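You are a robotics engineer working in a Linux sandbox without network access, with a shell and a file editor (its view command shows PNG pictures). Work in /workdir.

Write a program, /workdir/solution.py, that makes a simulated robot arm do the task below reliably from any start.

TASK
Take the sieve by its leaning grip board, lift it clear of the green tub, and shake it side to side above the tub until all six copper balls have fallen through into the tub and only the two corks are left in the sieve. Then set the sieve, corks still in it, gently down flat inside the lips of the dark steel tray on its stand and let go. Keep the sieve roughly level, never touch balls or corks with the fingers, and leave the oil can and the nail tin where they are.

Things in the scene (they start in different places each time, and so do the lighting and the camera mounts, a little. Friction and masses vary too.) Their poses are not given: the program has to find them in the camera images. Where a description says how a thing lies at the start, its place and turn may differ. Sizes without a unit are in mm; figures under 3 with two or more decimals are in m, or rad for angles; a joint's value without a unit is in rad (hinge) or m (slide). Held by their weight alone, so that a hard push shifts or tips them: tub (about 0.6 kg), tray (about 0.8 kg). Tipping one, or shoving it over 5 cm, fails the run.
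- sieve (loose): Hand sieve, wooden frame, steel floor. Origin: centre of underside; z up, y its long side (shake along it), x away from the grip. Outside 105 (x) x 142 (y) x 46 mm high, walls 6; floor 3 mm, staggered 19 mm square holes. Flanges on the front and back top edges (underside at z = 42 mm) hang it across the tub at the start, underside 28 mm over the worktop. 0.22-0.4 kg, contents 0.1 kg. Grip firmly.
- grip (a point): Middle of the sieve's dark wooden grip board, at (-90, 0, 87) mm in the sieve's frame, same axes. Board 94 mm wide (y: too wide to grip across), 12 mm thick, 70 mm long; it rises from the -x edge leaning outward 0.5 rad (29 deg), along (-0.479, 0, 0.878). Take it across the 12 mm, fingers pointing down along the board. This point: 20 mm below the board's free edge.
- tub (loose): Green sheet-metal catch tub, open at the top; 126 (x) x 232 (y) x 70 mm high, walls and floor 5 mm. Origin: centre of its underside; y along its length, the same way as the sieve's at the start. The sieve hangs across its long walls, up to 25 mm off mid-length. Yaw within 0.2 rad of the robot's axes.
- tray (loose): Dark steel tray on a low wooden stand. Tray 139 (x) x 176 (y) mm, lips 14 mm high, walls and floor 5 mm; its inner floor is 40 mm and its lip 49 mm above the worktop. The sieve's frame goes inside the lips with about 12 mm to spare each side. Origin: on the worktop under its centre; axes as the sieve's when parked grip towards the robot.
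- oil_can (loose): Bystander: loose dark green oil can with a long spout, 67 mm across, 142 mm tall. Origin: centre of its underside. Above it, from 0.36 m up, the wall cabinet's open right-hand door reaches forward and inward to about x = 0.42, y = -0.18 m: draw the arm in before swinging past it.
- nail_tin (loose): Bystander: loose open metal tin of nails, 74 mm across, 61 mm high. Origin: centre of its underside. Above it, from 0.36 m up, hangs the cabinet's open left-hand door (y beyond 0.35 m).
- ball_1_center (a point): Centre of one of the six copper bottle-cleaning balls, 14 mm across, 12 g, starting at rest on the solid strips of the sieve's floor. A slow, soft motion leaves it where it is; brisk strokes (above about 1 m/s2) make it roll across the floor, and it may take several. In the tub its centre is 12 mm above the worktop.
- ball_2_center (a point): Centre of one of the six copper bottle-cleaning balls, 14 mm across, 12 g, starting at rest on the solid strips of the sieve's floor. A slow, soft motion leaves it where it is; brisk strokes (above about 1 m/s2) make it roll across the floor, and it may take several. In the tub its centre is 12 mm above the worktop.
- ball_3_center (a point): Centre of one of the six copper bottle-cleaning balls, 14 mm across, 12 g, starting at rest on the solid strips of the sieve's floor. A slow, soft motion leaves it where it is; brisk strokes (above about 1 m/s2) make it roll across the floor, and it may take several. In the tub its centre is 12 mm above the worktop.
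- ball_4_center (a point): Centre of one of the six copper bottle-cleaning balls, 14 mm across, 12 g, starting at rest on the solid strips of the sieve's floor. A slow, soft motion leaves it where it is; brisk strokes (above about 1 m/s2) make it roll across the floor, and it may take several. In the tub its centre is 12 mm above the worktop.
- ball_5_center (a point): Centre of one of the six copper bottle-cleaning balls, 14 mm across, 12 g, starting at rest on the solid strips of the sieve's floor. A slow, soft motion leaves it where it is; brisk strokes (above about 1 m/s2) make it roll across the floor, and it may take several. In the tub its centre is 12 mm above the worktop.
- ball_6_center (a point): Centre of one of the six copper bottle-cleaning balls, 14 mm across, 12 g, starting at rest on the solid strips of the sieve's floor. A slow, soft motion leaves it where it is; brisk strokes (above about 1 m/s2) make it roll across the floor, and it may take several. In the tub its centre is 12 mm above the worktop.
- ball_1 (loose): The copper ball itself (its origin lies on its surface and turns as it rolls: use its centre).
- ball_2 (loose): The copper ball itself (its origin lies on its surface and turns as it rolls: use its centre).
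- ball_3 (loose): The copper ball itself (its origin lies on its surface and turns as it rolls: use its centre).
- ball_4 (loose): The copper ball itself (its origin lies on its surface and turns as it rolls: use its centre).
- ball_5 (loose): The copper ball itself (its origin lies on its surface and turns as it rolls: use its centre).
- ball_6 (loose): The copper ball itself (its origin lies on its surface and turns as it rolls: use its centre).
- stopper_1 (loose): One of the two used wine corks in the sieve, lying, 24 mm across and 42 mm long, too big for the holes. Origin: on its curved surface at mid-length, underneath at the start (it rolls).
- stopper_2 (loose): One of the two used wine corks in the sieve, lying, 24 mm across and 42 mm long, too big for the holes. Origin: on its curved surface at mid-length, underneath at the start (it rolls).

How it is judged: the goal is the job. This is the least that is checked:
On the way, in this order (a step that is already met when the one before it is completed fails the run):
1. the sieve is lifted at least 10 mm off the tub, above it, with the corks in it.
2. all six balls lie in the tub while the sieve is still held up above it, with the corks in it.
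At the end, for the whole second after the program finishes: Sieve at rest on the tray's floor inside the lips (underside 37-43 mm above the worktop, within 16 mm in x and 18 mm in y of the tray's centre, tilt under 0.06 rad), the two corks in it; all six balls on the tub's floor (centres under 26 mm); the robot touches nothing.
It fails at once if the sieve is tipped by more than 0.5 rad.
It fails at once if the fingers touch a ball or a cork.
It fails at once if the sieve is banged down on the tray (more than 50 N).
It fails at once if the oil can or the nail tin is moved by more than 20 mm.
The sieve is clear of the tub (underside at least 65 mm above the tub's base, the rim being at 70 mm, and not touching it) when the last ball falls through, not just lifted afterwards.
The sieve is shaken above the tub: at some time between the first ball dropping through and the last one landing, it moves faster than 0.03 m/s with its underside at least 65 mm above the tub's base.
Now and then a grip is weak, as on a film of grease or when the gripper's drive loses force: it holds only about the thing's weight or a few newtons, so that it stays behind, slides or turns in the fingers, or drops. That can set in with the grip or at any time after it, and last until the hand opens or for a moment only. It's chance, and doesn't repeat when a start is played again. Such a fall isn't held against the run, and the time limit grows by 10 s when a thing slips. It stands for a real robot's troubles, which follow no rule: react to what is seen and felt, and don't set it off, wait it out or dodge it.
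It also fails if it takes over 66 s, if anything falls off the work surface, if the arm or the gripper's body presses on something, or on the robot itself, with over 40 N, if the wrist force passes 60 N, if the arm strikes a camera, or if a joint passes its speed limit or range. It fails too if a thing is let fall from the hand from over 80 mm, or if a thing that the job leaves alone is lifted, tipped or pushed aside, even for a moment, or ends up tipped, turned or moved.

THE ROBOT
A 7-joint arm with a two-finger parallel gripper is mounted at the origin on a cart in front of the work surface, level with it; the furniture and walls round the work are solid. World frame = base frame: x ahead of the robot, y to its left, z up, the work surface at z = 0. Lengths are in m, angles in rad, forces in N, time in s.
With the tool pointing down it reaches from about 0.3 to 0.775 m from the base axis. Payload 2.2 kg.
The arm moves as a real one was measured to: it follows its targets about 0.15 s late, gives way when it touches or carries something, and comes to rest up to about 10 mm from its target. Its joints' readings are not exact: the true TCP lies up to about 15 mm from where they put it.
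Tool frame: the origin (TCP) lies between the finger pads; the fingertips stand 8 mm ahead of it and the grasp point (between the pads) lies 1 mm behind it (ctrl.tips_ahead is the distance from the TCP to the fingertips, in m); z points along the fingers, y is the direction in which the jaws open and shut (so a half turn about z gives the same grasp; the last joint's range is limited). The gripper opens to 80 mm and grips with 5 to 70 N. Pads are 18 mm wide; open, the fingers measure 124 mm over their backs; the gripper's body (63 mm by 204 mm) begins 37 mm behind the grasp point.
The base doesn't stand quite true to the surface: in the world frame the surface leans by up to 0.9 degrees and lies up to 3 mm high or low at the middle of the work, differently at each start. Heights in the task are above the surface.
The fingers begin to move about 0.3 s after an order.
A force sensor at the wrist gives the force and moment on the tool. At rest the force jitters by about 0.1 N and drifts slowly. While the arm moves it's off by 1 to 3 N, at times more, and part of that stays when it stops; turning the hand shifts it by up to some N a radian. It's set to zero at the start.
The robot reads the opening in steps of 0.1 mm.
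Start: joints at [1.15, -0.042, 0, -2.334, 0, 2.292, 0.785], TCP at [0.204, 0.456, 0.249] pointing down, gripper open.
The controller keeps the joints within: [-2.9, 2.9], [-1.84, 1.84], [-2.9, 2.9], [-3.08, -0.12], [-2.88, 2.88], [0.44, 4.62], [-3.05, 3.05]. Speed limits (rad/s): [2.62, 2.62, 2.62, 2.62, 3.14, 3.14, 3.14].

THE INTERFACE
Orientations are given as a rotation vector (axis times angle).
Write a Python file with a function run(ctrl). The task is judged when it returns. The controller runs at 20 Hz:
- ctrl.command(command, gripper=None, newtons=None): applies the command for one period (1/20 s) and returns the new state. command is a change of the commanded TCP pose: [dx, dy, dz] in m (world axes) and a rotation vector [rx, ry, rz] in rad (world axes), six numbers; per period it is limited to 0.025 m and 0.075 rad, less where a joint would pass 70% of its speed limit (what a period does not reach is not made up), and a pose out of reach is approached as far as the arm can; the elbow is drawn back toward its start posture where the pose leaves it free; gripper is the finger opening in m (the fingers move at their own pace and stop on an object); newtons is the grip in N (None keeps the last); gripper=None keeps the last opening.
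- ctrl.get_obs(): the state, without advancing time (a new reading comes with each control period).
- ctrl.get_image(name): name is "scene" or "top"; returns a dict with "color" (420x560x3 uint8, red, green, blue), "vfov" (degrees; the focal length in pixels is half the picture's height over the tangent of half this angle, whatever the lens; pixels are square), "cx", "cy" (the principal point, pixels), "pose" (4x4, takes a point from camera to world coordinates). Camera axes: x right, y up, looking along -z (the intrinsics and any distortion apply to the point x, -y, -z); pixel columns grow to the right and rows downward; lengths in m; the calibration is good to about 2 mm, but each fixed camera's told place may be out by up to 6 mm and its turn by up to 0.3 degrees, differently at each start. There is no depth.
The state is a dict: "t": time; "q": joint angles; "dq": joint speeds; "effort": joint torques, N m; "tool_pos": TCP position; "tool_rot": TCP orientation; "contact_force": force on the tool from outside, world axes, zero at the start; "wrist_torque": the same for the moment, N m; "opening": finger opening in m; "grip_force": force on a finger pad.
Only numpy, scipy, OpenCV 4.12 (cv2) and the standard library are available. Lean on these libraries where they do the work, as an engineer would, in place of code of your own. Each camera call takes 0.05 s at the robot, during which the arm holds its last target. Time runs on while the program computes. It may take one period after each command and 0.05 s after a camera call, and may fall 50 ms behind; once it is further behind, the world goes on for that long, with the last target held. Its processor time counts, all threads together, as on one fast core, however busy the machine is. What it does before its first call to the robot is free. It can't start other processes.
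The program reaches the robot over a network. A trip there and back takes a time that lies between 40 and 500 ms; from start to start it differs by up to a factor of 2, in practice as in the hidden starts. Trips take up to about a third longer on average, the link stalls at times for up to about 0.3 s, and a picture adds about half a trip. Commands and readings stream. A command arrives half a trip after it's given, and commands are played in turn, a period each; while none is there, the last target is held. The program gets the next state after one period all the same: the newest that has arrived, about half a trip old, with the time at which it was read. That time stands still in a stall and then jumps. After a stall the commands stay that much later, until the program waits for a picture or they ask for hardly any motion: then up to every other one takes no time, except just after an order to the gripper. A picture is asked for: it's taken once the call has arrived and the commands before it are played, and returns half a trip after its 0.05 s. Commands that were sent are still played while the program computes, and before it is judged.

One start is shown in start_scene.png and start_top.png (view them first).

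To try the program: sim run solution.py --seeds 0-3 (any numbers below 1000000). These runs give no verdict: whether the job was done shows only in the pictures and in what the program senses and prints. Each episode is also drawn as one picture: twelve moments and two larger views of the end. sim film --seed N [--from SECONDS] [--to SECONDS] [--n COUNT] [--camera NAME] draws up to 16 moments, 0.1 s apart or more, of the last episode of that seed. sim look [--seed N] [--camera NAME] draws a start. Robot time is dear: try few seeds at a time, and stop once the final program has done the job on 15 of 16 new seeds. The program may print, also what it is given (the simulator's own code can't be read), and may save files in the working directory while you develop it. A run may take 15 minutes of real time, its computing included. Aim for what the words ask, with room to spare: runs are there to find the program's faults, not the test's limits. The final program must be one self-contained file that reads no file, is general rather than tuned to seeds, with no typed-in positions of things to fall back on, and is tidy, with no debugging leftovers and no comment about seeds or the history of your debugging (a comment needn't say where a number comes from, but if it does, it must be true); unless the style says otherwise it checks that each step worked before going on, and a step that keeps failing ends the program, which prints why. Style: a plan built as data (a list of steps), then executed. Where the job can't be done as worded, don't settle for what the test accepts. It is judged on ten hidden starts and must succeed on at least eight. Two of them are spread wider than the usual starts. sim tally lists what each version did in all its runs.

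View /workdir/start_scene.png

View /workdir/start_top.png

```bash
cd /workdir; ls -la; sim --help; sim run --help; sim look --help; sim film --help; nproc; python3 -V
```

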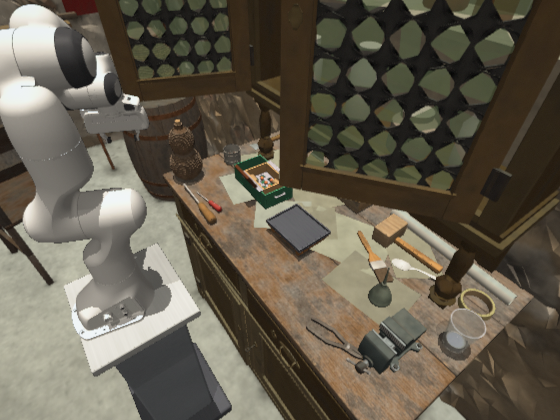

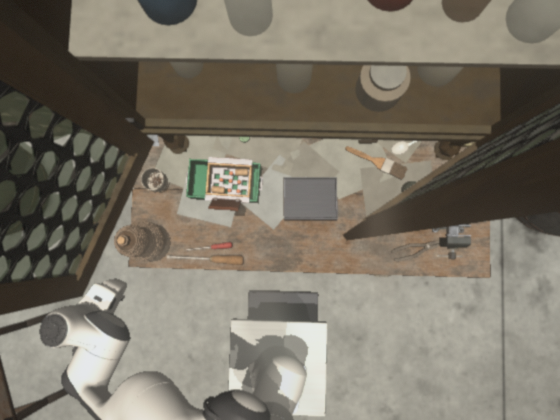

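```text
total 640
drwxr-xr-x  3 agent agent   4096 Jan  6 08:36 .
drwxr-xr-x 23 root  root    4096 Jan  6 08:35 ..
drwxr-xr-x  2 agent agent   4096 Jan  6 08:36 pics
-rw-r--r--  1 agent agent 352315 Jan  1  1970 start_scene.png
-rw-r--r--  1 agent agent 284752 Jan  1  1970 start_top.png
usage: sim [-h] {run,look,film,tally} ...

positional arguments:
  {run,look,film,tally}

options:
  -h, --help            show this help message and exit
usage: sim run [-h] [--seeds SEEDS] [--film] program

positional arguments:
  program

options:
  -h, --help     show this help message and exit
  --seeds SEEDS
  --film
usage: sim look [-h] [--seed SEED] [--camera CAMERA]

options:
  -h, --help       show this help message and exit
  --seed SEED
  --camera CAMERA
usage: sim film [-h] [--seed SEED] [--from START] [--to STOP] [--n N]
                [--camera CAMERA]

options:
  -h, --help       show this help message and exit
  --seed SEED
  --from START
  --to STOP
  --n N
  --camera CAMERA
4
Python 3.13.15
```

```bash
cd /workdir; for s in 0 1 2 3 4 5; do sim look --seed $s; done; ls pics; python3 -c "
import cv2,numpy as np
a=cv2.imread('start_top.png')[130:250,160:360];b=cv2.imread('start_scene.png')[140:260,180:380]
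cv2.imwrite('z.png',np.vstack([cv2.resize(x,None,fx=6,fy=6,interpolation=cv2.INTER_CUBIC) for x in (a,b)]))"; python3 -c "import matplotlib" ; pip list 2>/dev/null
```

View /workdir/z.png

```text
picture: /workdir/pics/look_1.png
picture: /workdir/pics/look_2.png
picture: /workdir/pics/look_3.png
picture: /workdir/pics/look_4.png
picture: /workdir/pics/look_5.png
picture: /workdir/pics/look_6.png
look_1.png
look_2.png
look_3.png
look_4.png
look_5.png
look_6.png
Traceback (most recent call last):
  File "<string>", line 1, in <module>
    import matplotlib
ModuleNotFoundError: No module named 'matplotlib'
```

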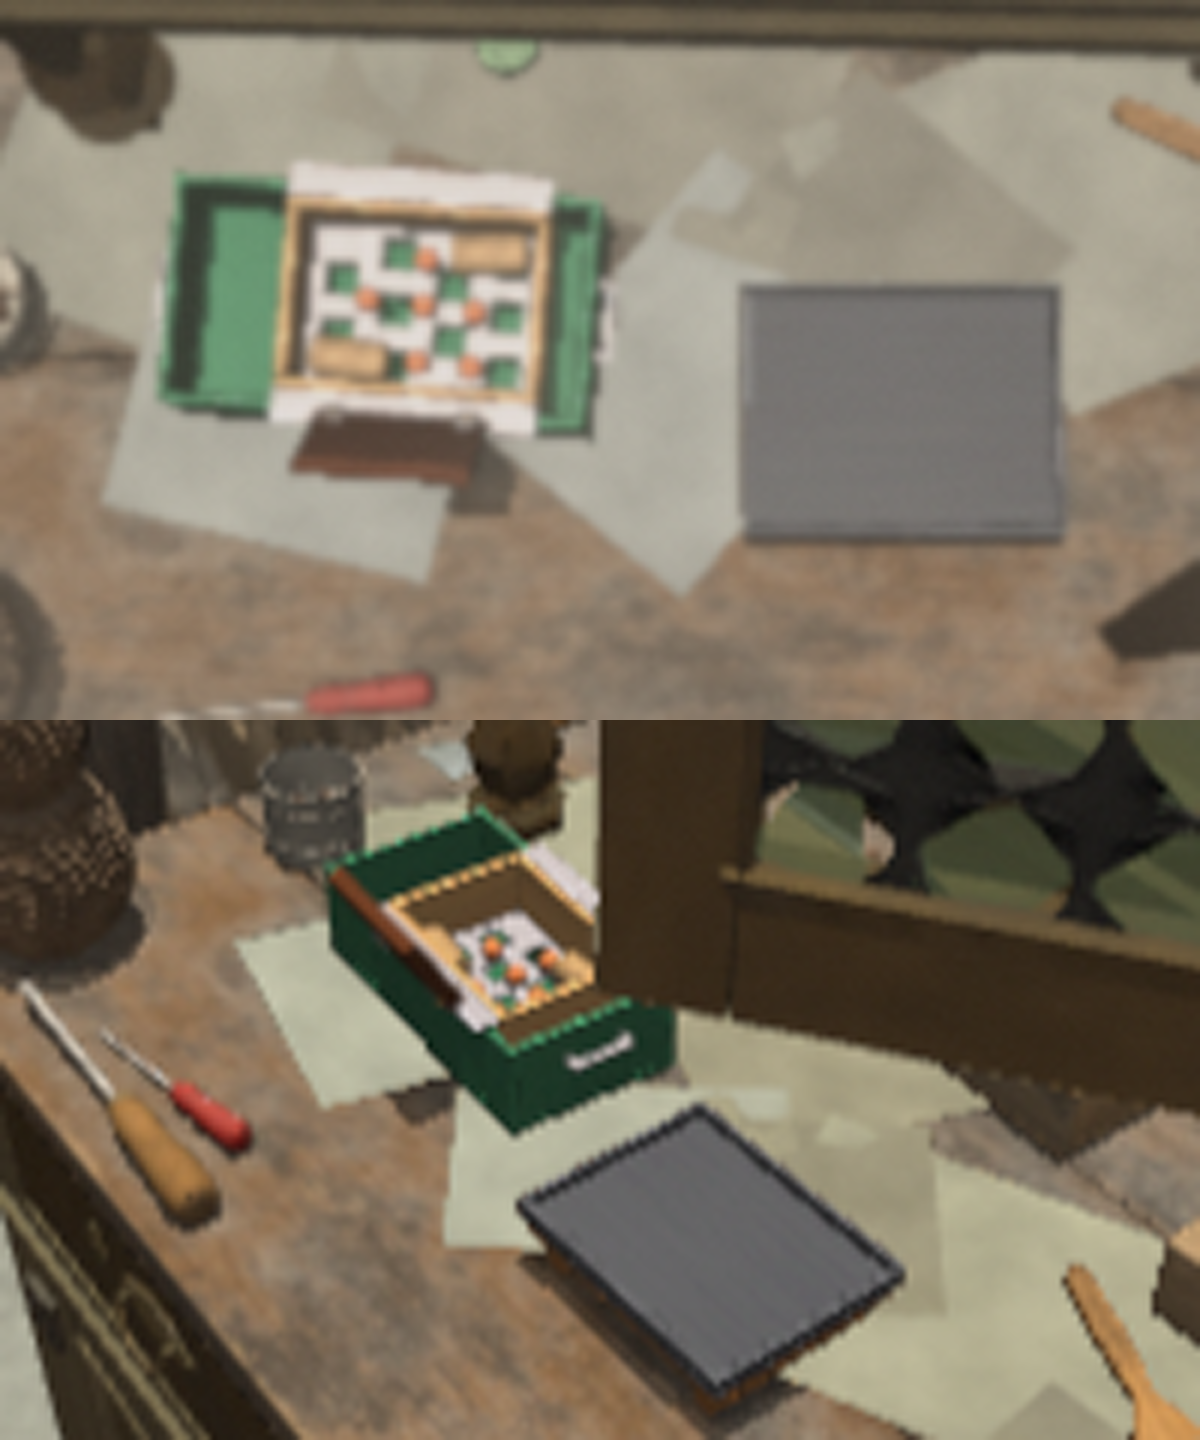

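View /workdir/pics/look_1.png

```bash
cd /workdir; python3 -c "
import cv2
print(cv2.imread('pics/look_1.png').shape)"
cat > grab.py <<'E'
import numpy as np, pickle, time, os
def run(ctrl):
    o=ctrl.get_obs()
    d={n:ctrl.get_image(n) for n in ('top','scene')}
    d['top2']=ctrl.get_image('top')
    d['obs']=o
    print(o, ctrl.tips_ahead, [a for a in dir(ctrl) if not a.startswith('_')])
    for n in ('top','scene'): print({k:v for k,v in d[n].items() if k!='color'})
    print(ctrl.get_obs()['t'])
    os.makedirs('data',exist_ok=True)
    pickle.dump(d,open('data/s%d.pkl'%len(os.listdir('data')),'wb'))
E
sim run grab.py --seeds 0; ls data
```

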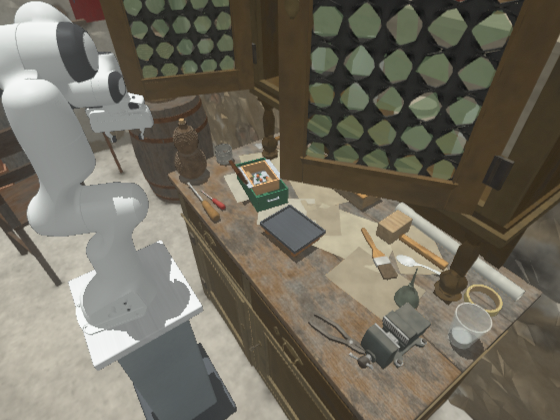

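```text
(420, 560, 3)
seed 0: ran (1.67 s)
  peaks (forces smoothed over 0.04 s; joint_speed as a share of its limit): {'wrist_N': 0.03, 'joint_speed': 0.0}
  printed:
    {'t': 0.0, 'q': array([ 1.14989058e+00, -4.23496732e-02,  1.17569839e-04, -2.33630056e+00,
           -1.15463235e-07,  2.29235546e+00,  7.85417598e-01]), 'dq': array([-1.34374886e-03, -3.55790347e-04, -1.00092201e-03,  1.67693779e-04,
            8.28925090e-04,  1.82407441e-03,  4.78898448e-05]), 'effort': array([ -0.10698865, -27.19447275,  -0.13254818,  20.98616553,
             0.46291302,   2.36376224,   0.04901498]), 'tool_pos': array([0.20391297, 0.45565168, 0.24860825]), 'tool_rot': array([ 2.63567873e+00,  1.70801638e+00, -2.09816054e-03]), 'contact_force': array([0., 0., 0.]), 'wrist_torque': array([-0.00266473, -0.00172365, -0.00400818]), 'grip_force': 0.0, 'opening': 0.08054599999999999} 0.008 ['MotionError', 'command', 'get_image', 'get_obs', 'tips_ahead']
    {'vfov': 52.92311879614513, 'cx': 280.589388237977, 'cy': 214.68382850673723, 'pose': array([[ 0.00267872,  0.99710224, -0.07602599,  0.42069442],
           [-0.99997402,  0.00216216, -0.00687597, -0.00902546],
           [-0.00669167,  0.07604243,  0.99708213,  1.40774485],
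           [ 0.        ,  0.        ,  0.        ,  1.        ]])}
    {'vfov': 62.28111184291354, 'cx': 274.3355846231686, 'cy': 209.11081963093724, 'pose': array([[ 0.8179558 ,  0.39821878, -0.4151748 ,  0.01392806],
           [-0.57446824,  0.52705138, -0.6262612 , -0.75312663],
           [-0.03057052,  0.75075871,  0.65986877,  0.85882637],
           [ 0.        ,  0.        ,  0.        ,  1.        ]])}
    0.35
1 run
s0.pkl
```

```bash
cd /workdir; sed -i '/print/d' grab.py; for s in $(seq 1 15); do sim run grab.py --seeds $s >/dev/null; done; ls data; python3 -c "
import cv2,numpy as np,pickle
D=[pickle.load(open('data/s%d.pkl'%i,'rb')) for i in range(16)]
for n,sl in (('top',np.s_[120:270,150:380]),('scene',np.s_[130:280,160:390])):
  t=[cv2.resize(d[n]['color'][sl][...,::-1],None,fx=2,fy=2,interpolation=cv2.INTER_CUBIC) for d in D]
  cv2.imwrite(n+'.png',np.vstack([np.hstack(t[i:i+4]) for i in range(0,16,4)]))
for d in D: print(d['top']['pose'][:3,3].round(3),round(d['top']['vfov'],1),d['scene']['pose'][:3,3].round(3),d['obs']['tool_pos'].round(3))
"
```

View /workdir/top.png

View /workdir/scene.png

```text
s0.pkl
s1.pkl
s10.pkl
s11.pkl
s12.pkl
s13.pkl
s14.pkl
s15.pkl
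s2.pkl
s3.pkl
s4.pkl
s5.pkl
s6.pkl
s7.pkl
s8.pkl
s9.pkl
[ 0.421 -0.009  1.408] 52.9 [ 0.014 -0.753  0.859] [0.204 0.456 0.249]
[ 0.438 -0.007  1.401] 52.9 [ 0.041 -0.727  0.871] [0.204 0.456 0.249]
[ 0.403 -0.03   1.428] 52.9 [ 0.007 -0.755  0.861] [0.204 0.456 0.249]
[ 0.4   -0.022  1.42 ] 52.9 [ 0.006 -0.738  0.862] [0.204 0.456 0.249]
[ 0.435 -0.006  1.401] 52.9 [ 0.033 -0.721  0.896] [0.204 0.456 0.249]
[ 0.397 -0.028  1.426] 52.9 [ 0.021 -0.729  0.854] [0.204 0.456 0.249]
[ 0.42  -0.032  1.431] 52.9 [ 0.041 -0.72   0.893] [0.204 0.456 0.249]
[ 0.412 -0.016  1.398] 52.9 [-0.006 -0.75   0.848] [0.204 0.456 0.249]
[ 4.030e-01 -1.000e-03  1.419e+00] 52.9 [ 0.003 -0.725  0.886] [0.204 0.456 0.249]
[ 0.409 -0.007  1.425] 52.9 [ 0.019 -0.709  0.871] [0.204 0.456 0.249]
[ 0.424 -0.021  1.433] 52.9 [ 0.009 -0.73   0.864] [0.204 0.456 0.249]
[ 0.389 -0.004  1.395] 52.9 [-0.004 -0.718  0.881] [0.204 0.456 0.249]
[ 0.387 -0.007  1.43 ] 52.9 [ 0.021 -0.724  0.879] [0.204 0.456 0.249]
[ 0.433 -0.029  1.408] 52.9 [ 0.026 -0.731  0.866] [0.204 0.456 0.249]
[ 0.387 -0.006  1.398] 52.9 [ 0.013 -0.726  0.861] [0.204 0.456 0.249]
[ 0.396 -0.041  1.395] 52.9 [-0.007 -0.743  0.847] [0.204 0.456 0.249]
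```

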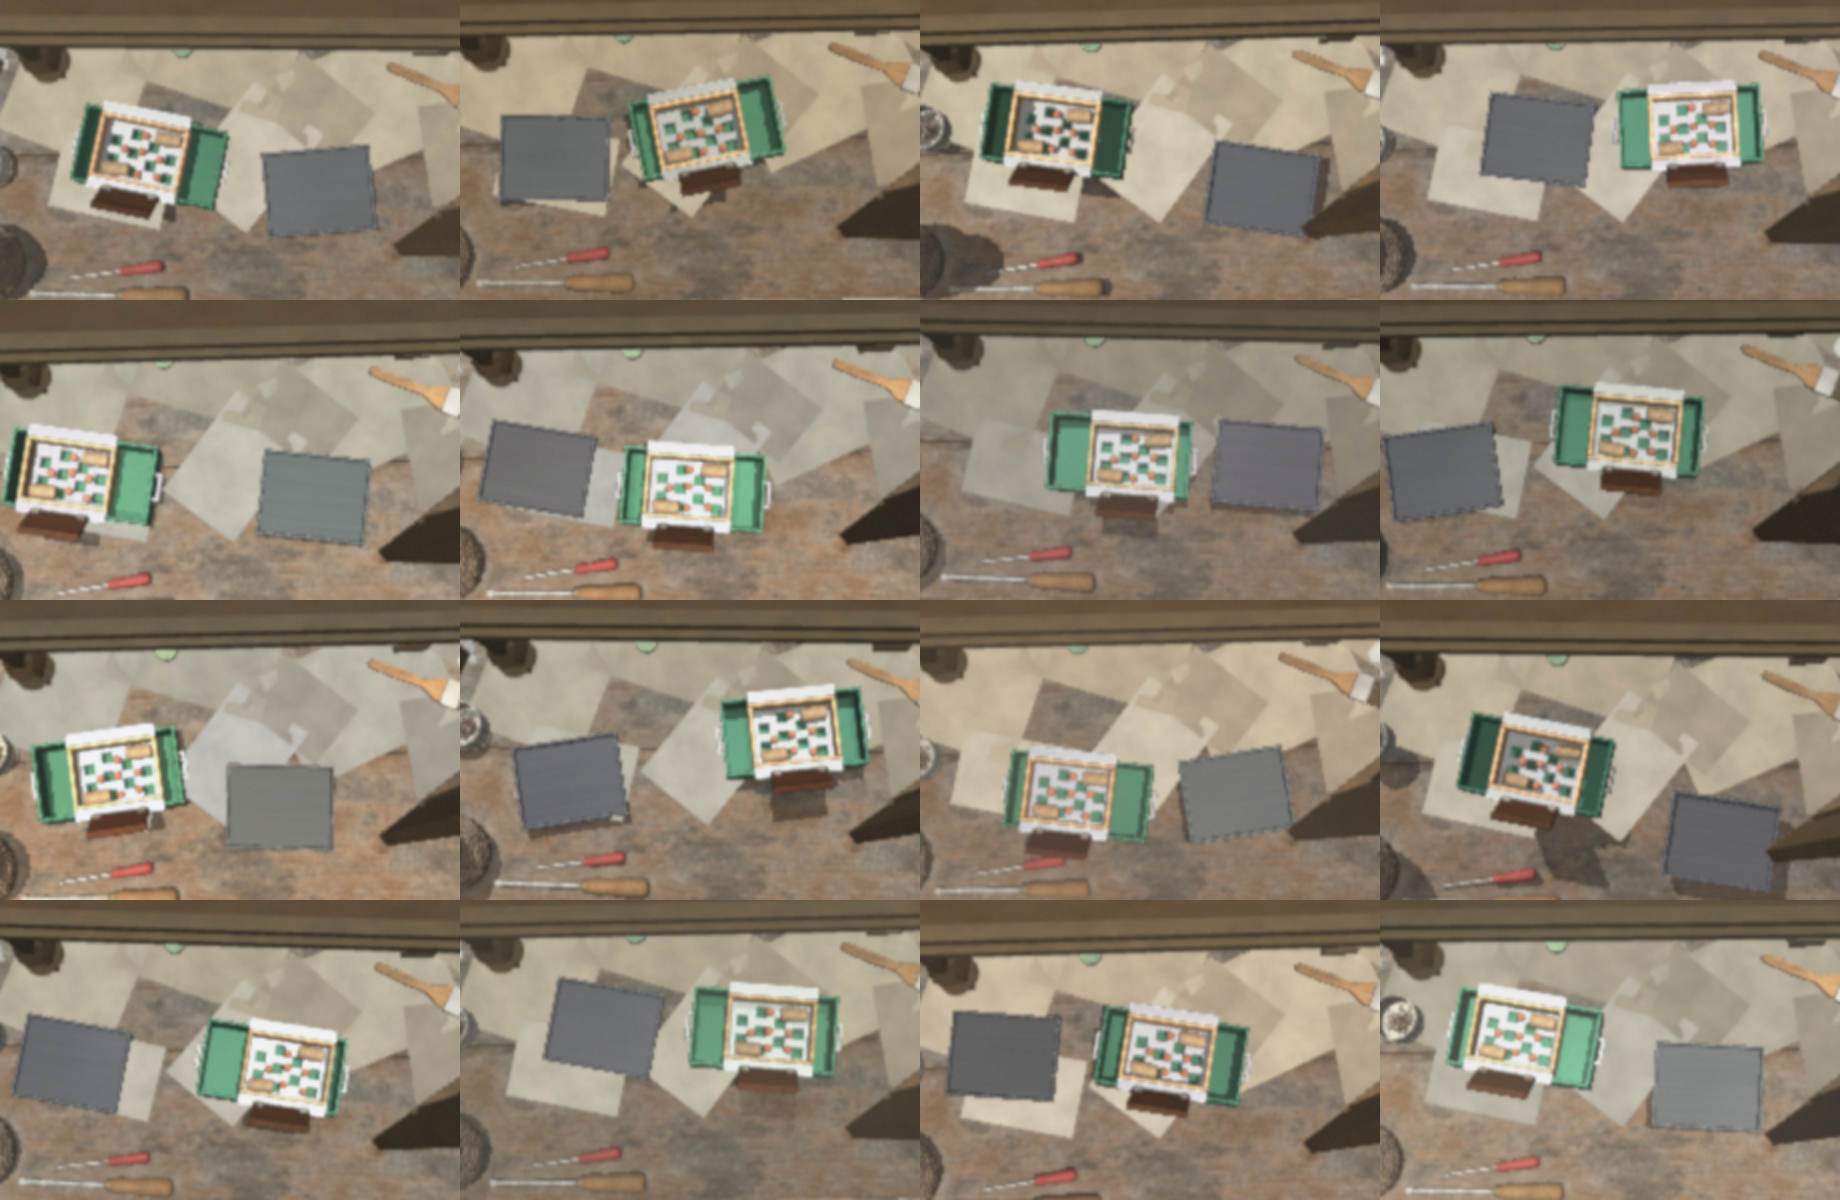

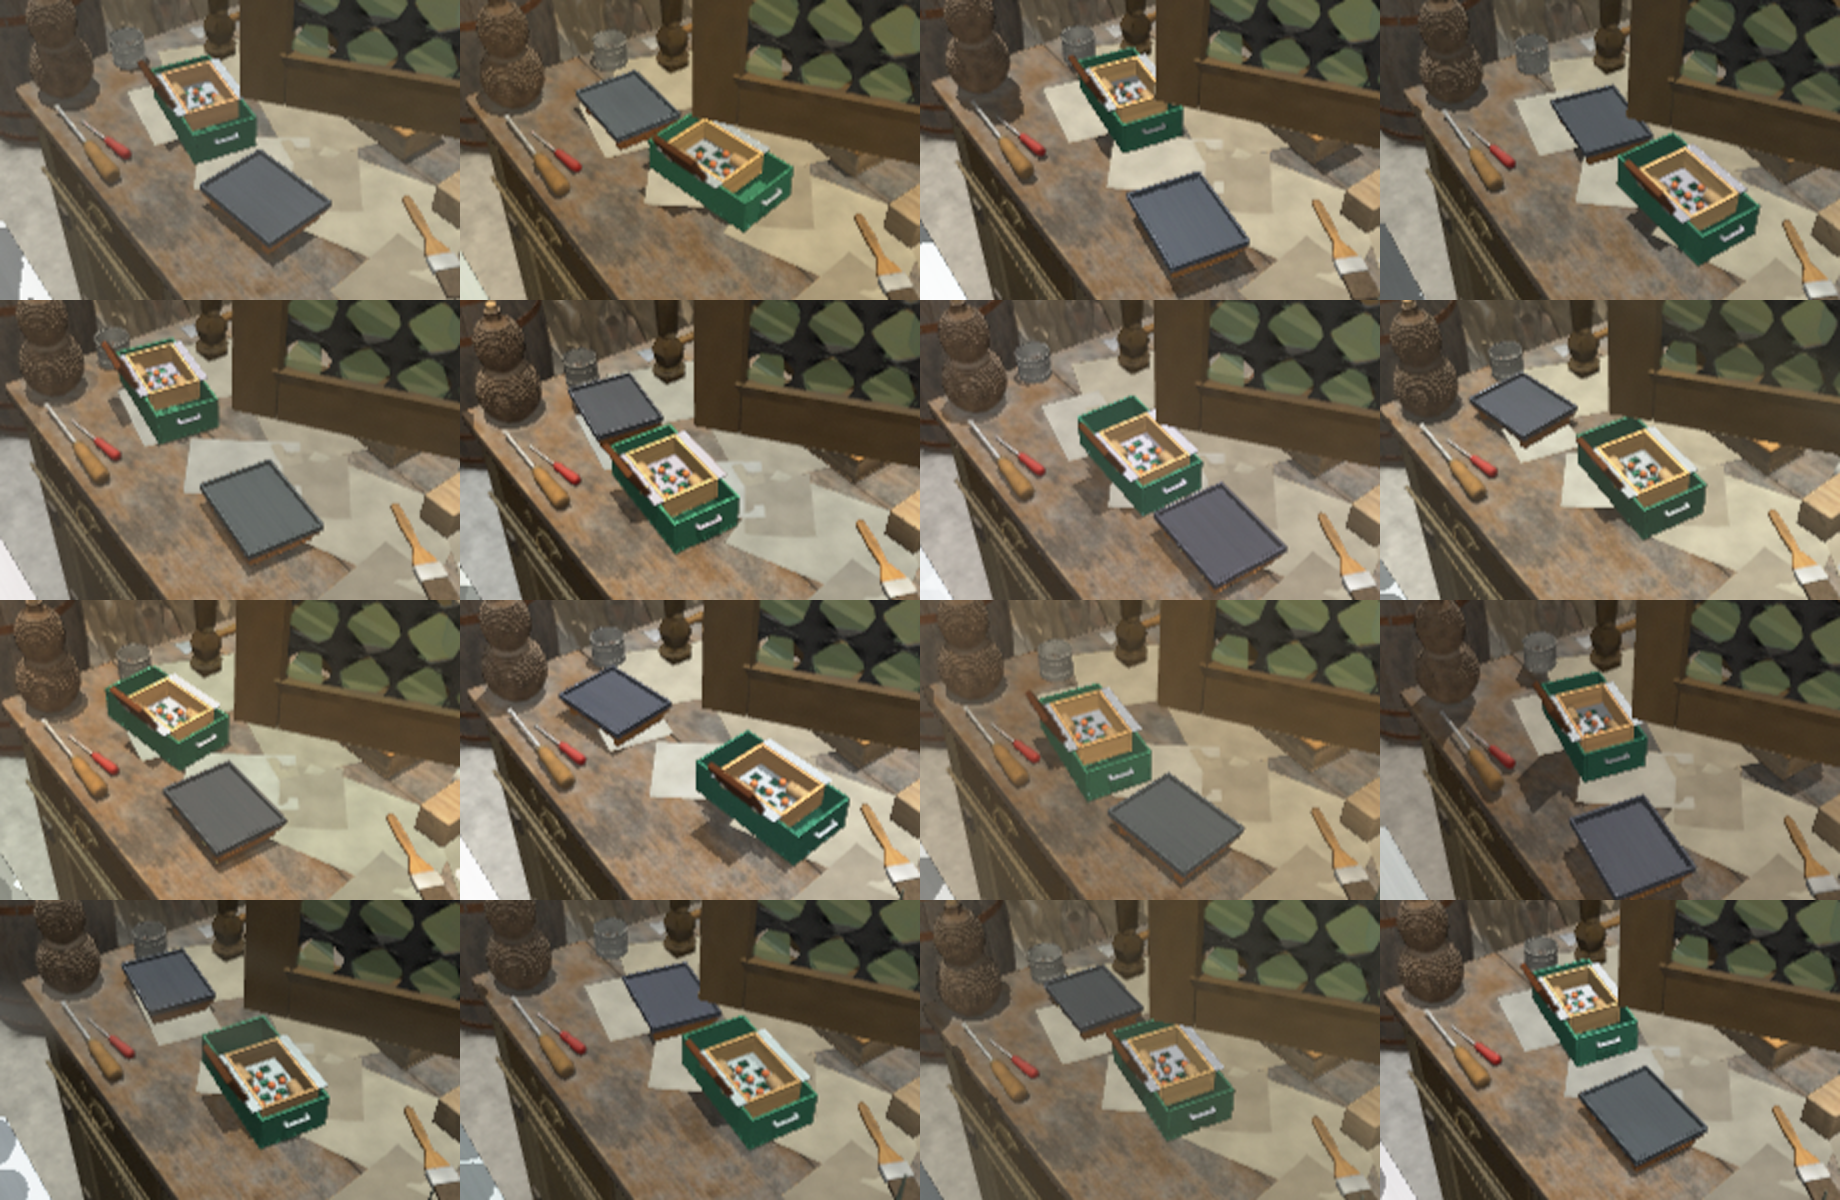

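```bash
cd /workdir; cat > dev0.py <<'E'
import cv2,numpy as np,pickle
from scipy.optimize import minimize
D=[pickle.load(open('data/s%d.pkl'%i,'rb')) for i in range(16)]
def proj(im,P):
    T=im['pose'];c=(P-T[:3,3])@T[:3,:3];f=210/np.tan(np.radians(im['vfov'])/2)
    return np.stack([im['cx']+f*c[...,0]/-c[...,2],im['cy']-f*c[...,1]/-c[...,2]],-1)
def back(im,uv,z):
    T=im['pose'];f=210/np.tan(np.radians(im['vfov'])/2);uv=np.array(uv,float)
    d=np.stack([(uv[...,0]-im['cx'])/f,-(uv[...,1]-im['cy'])/f,-np.ones(uv.shape[:-1])],-1)@T[:3,:3].T
    return T[:3,3]+d*((z-T[2,3])/d[...,2])[...,None]
def rect(im,p,z,hx=.13,hy=.14,r=.0005):
    X,Y=np.meshgrid(np.arange(hx,-hx,-r),np.arange(hy,-hy,-r),indexing='ij')
    c,s=np.cos(p[2]),np.sin(p[2])
    uv=proj(im,np.stack([p[0]+c*X-s*Y,p[1]+s*X+c*Y,X*0+z],-1)).astype(np.float32)
    return cv2.remap(im['color'],uv[...,0],uv[...,1],cv2.INTER_CUBIC)
if __name__=='__main__':
  out=[];P=[]
  for d in D:
    im=d['top'];c=im['color'].astype(float)
    g=((c[...,1]-c[...,0])/(c.sum(2)+20)>0.07).astype(np.uint8)
    g[:135]=0;g[270:]=0;g[:,:140]=0;g[:,400:]=0
    n,l,st,_=cv2.connectedComponentsWithStats(g)
    keep=np.isin(l,[i for i in range(1,n) if st[i,4]>45]);v,u=np.nonzero(keep)
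    W=back(im,np.c_[u,v],.07)[:,:2].astype(np.float32)
    (x,y),(w,h),a=cv2.minAreaRect(W);a=np.radians((a+45)%90-45)
    R=rect(im,(x,y,a),.074).astype(float); prof=(R[130:390,:,0]-R[130:390,:,1]).mean(0)
    k=np.convolve(prof,np.ones(284),'same').argmax(); dy=.14-k*.0005
    p=np.array([x-np.sin(a)*dy,y+np.cos(a)*dy,a]);P.append(p)
    print(np.round([x,y,a,w,h,dy],3))
  for it in range(2):
    ref=np.mean([rect(d['top'],p,.074,.075,.075,.001) for d,p in zip(D,P)],0);ref-=ref.mean()
    for i,d in enumerate(D):
        def f(q):
            a=rect(d['top'],P[i]+q*[.01,.01,.1],.074,.075,.075,.001).astype(float);a-=a.mean();return -(a*ref).sum()/np.linalg.norm(a)
        P[i]=P[i]+minimize(f,np.zeros(3),method='Nelder-Mead',options=dict(initial_simplex=np.vstack([np.zeros(3),np.eye(3)*.3]),xatol=.01,fatol=10)).x*[.01,.01,.1]
  for z in (.031,.074,.1355):
    a=np.mean([rect(d['top'],p,z,.13,.1,.00033333) for d,p in zip(D,P)],0).astype(np.uint8)[...,::-1].copy()
    for k in range(0,780,30): a[k,::4]=(255,0,0) if k!=390 else (0,0,255)
    for k in range(0,600,30): a[::4,k]=(255,0,0) if k!=300 else (0,0,255)
    out.append(a)
  cv2.imwrite('z.png',np.hstack(out)); np.save('P.npy',P)
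  im=pickle.load(open('data/s0.pkl','rb'))
E
python3 dev0.py
```

View /workdir/z.png

```text
[ 0.577  0.18  -0.19   0.232  0.128  0.017]
[0.588 0.006 0.168 0.126 0.231 0.012]
[ 0.61   0.19  -0.166  0.233  0.127  0.004]
[ 0.603 -0.092  0.034  0.126  0.23  -0.005]
[ 0.56   0.263 -0.176  0.235  0.124  0.023]
[ 0.515  0.031 -0.092  0.231  0.126  0.008]
[ 0.558  0.081 -0.036  0.23   0.127 -0.022]
[ 0.593 -0.016 -0.111  0.231  0.125 -0.011]
[ 0.548  0.223  0.115  0.127  0.233 -0.014]
[ 0.608 -0.111  0.106  0.127  0.229  0.   ]
[ 0.499  0.135 -0.13   0.229  0.122  0.016]
[ 0.561  0.159 -0.192  0.23   0.123 -0.006]
[ 0.548 -0.033 -0.136  0.23   0.124 -0.024]
[ 0.591 -0.074 -0.1    0.229  0.125 -0.009]
[ 0.578  0.01  -0.177  0.23   0.126  0.006]
[ 0.592  0.181 -0.171  0.233  0.127  0.014]
```

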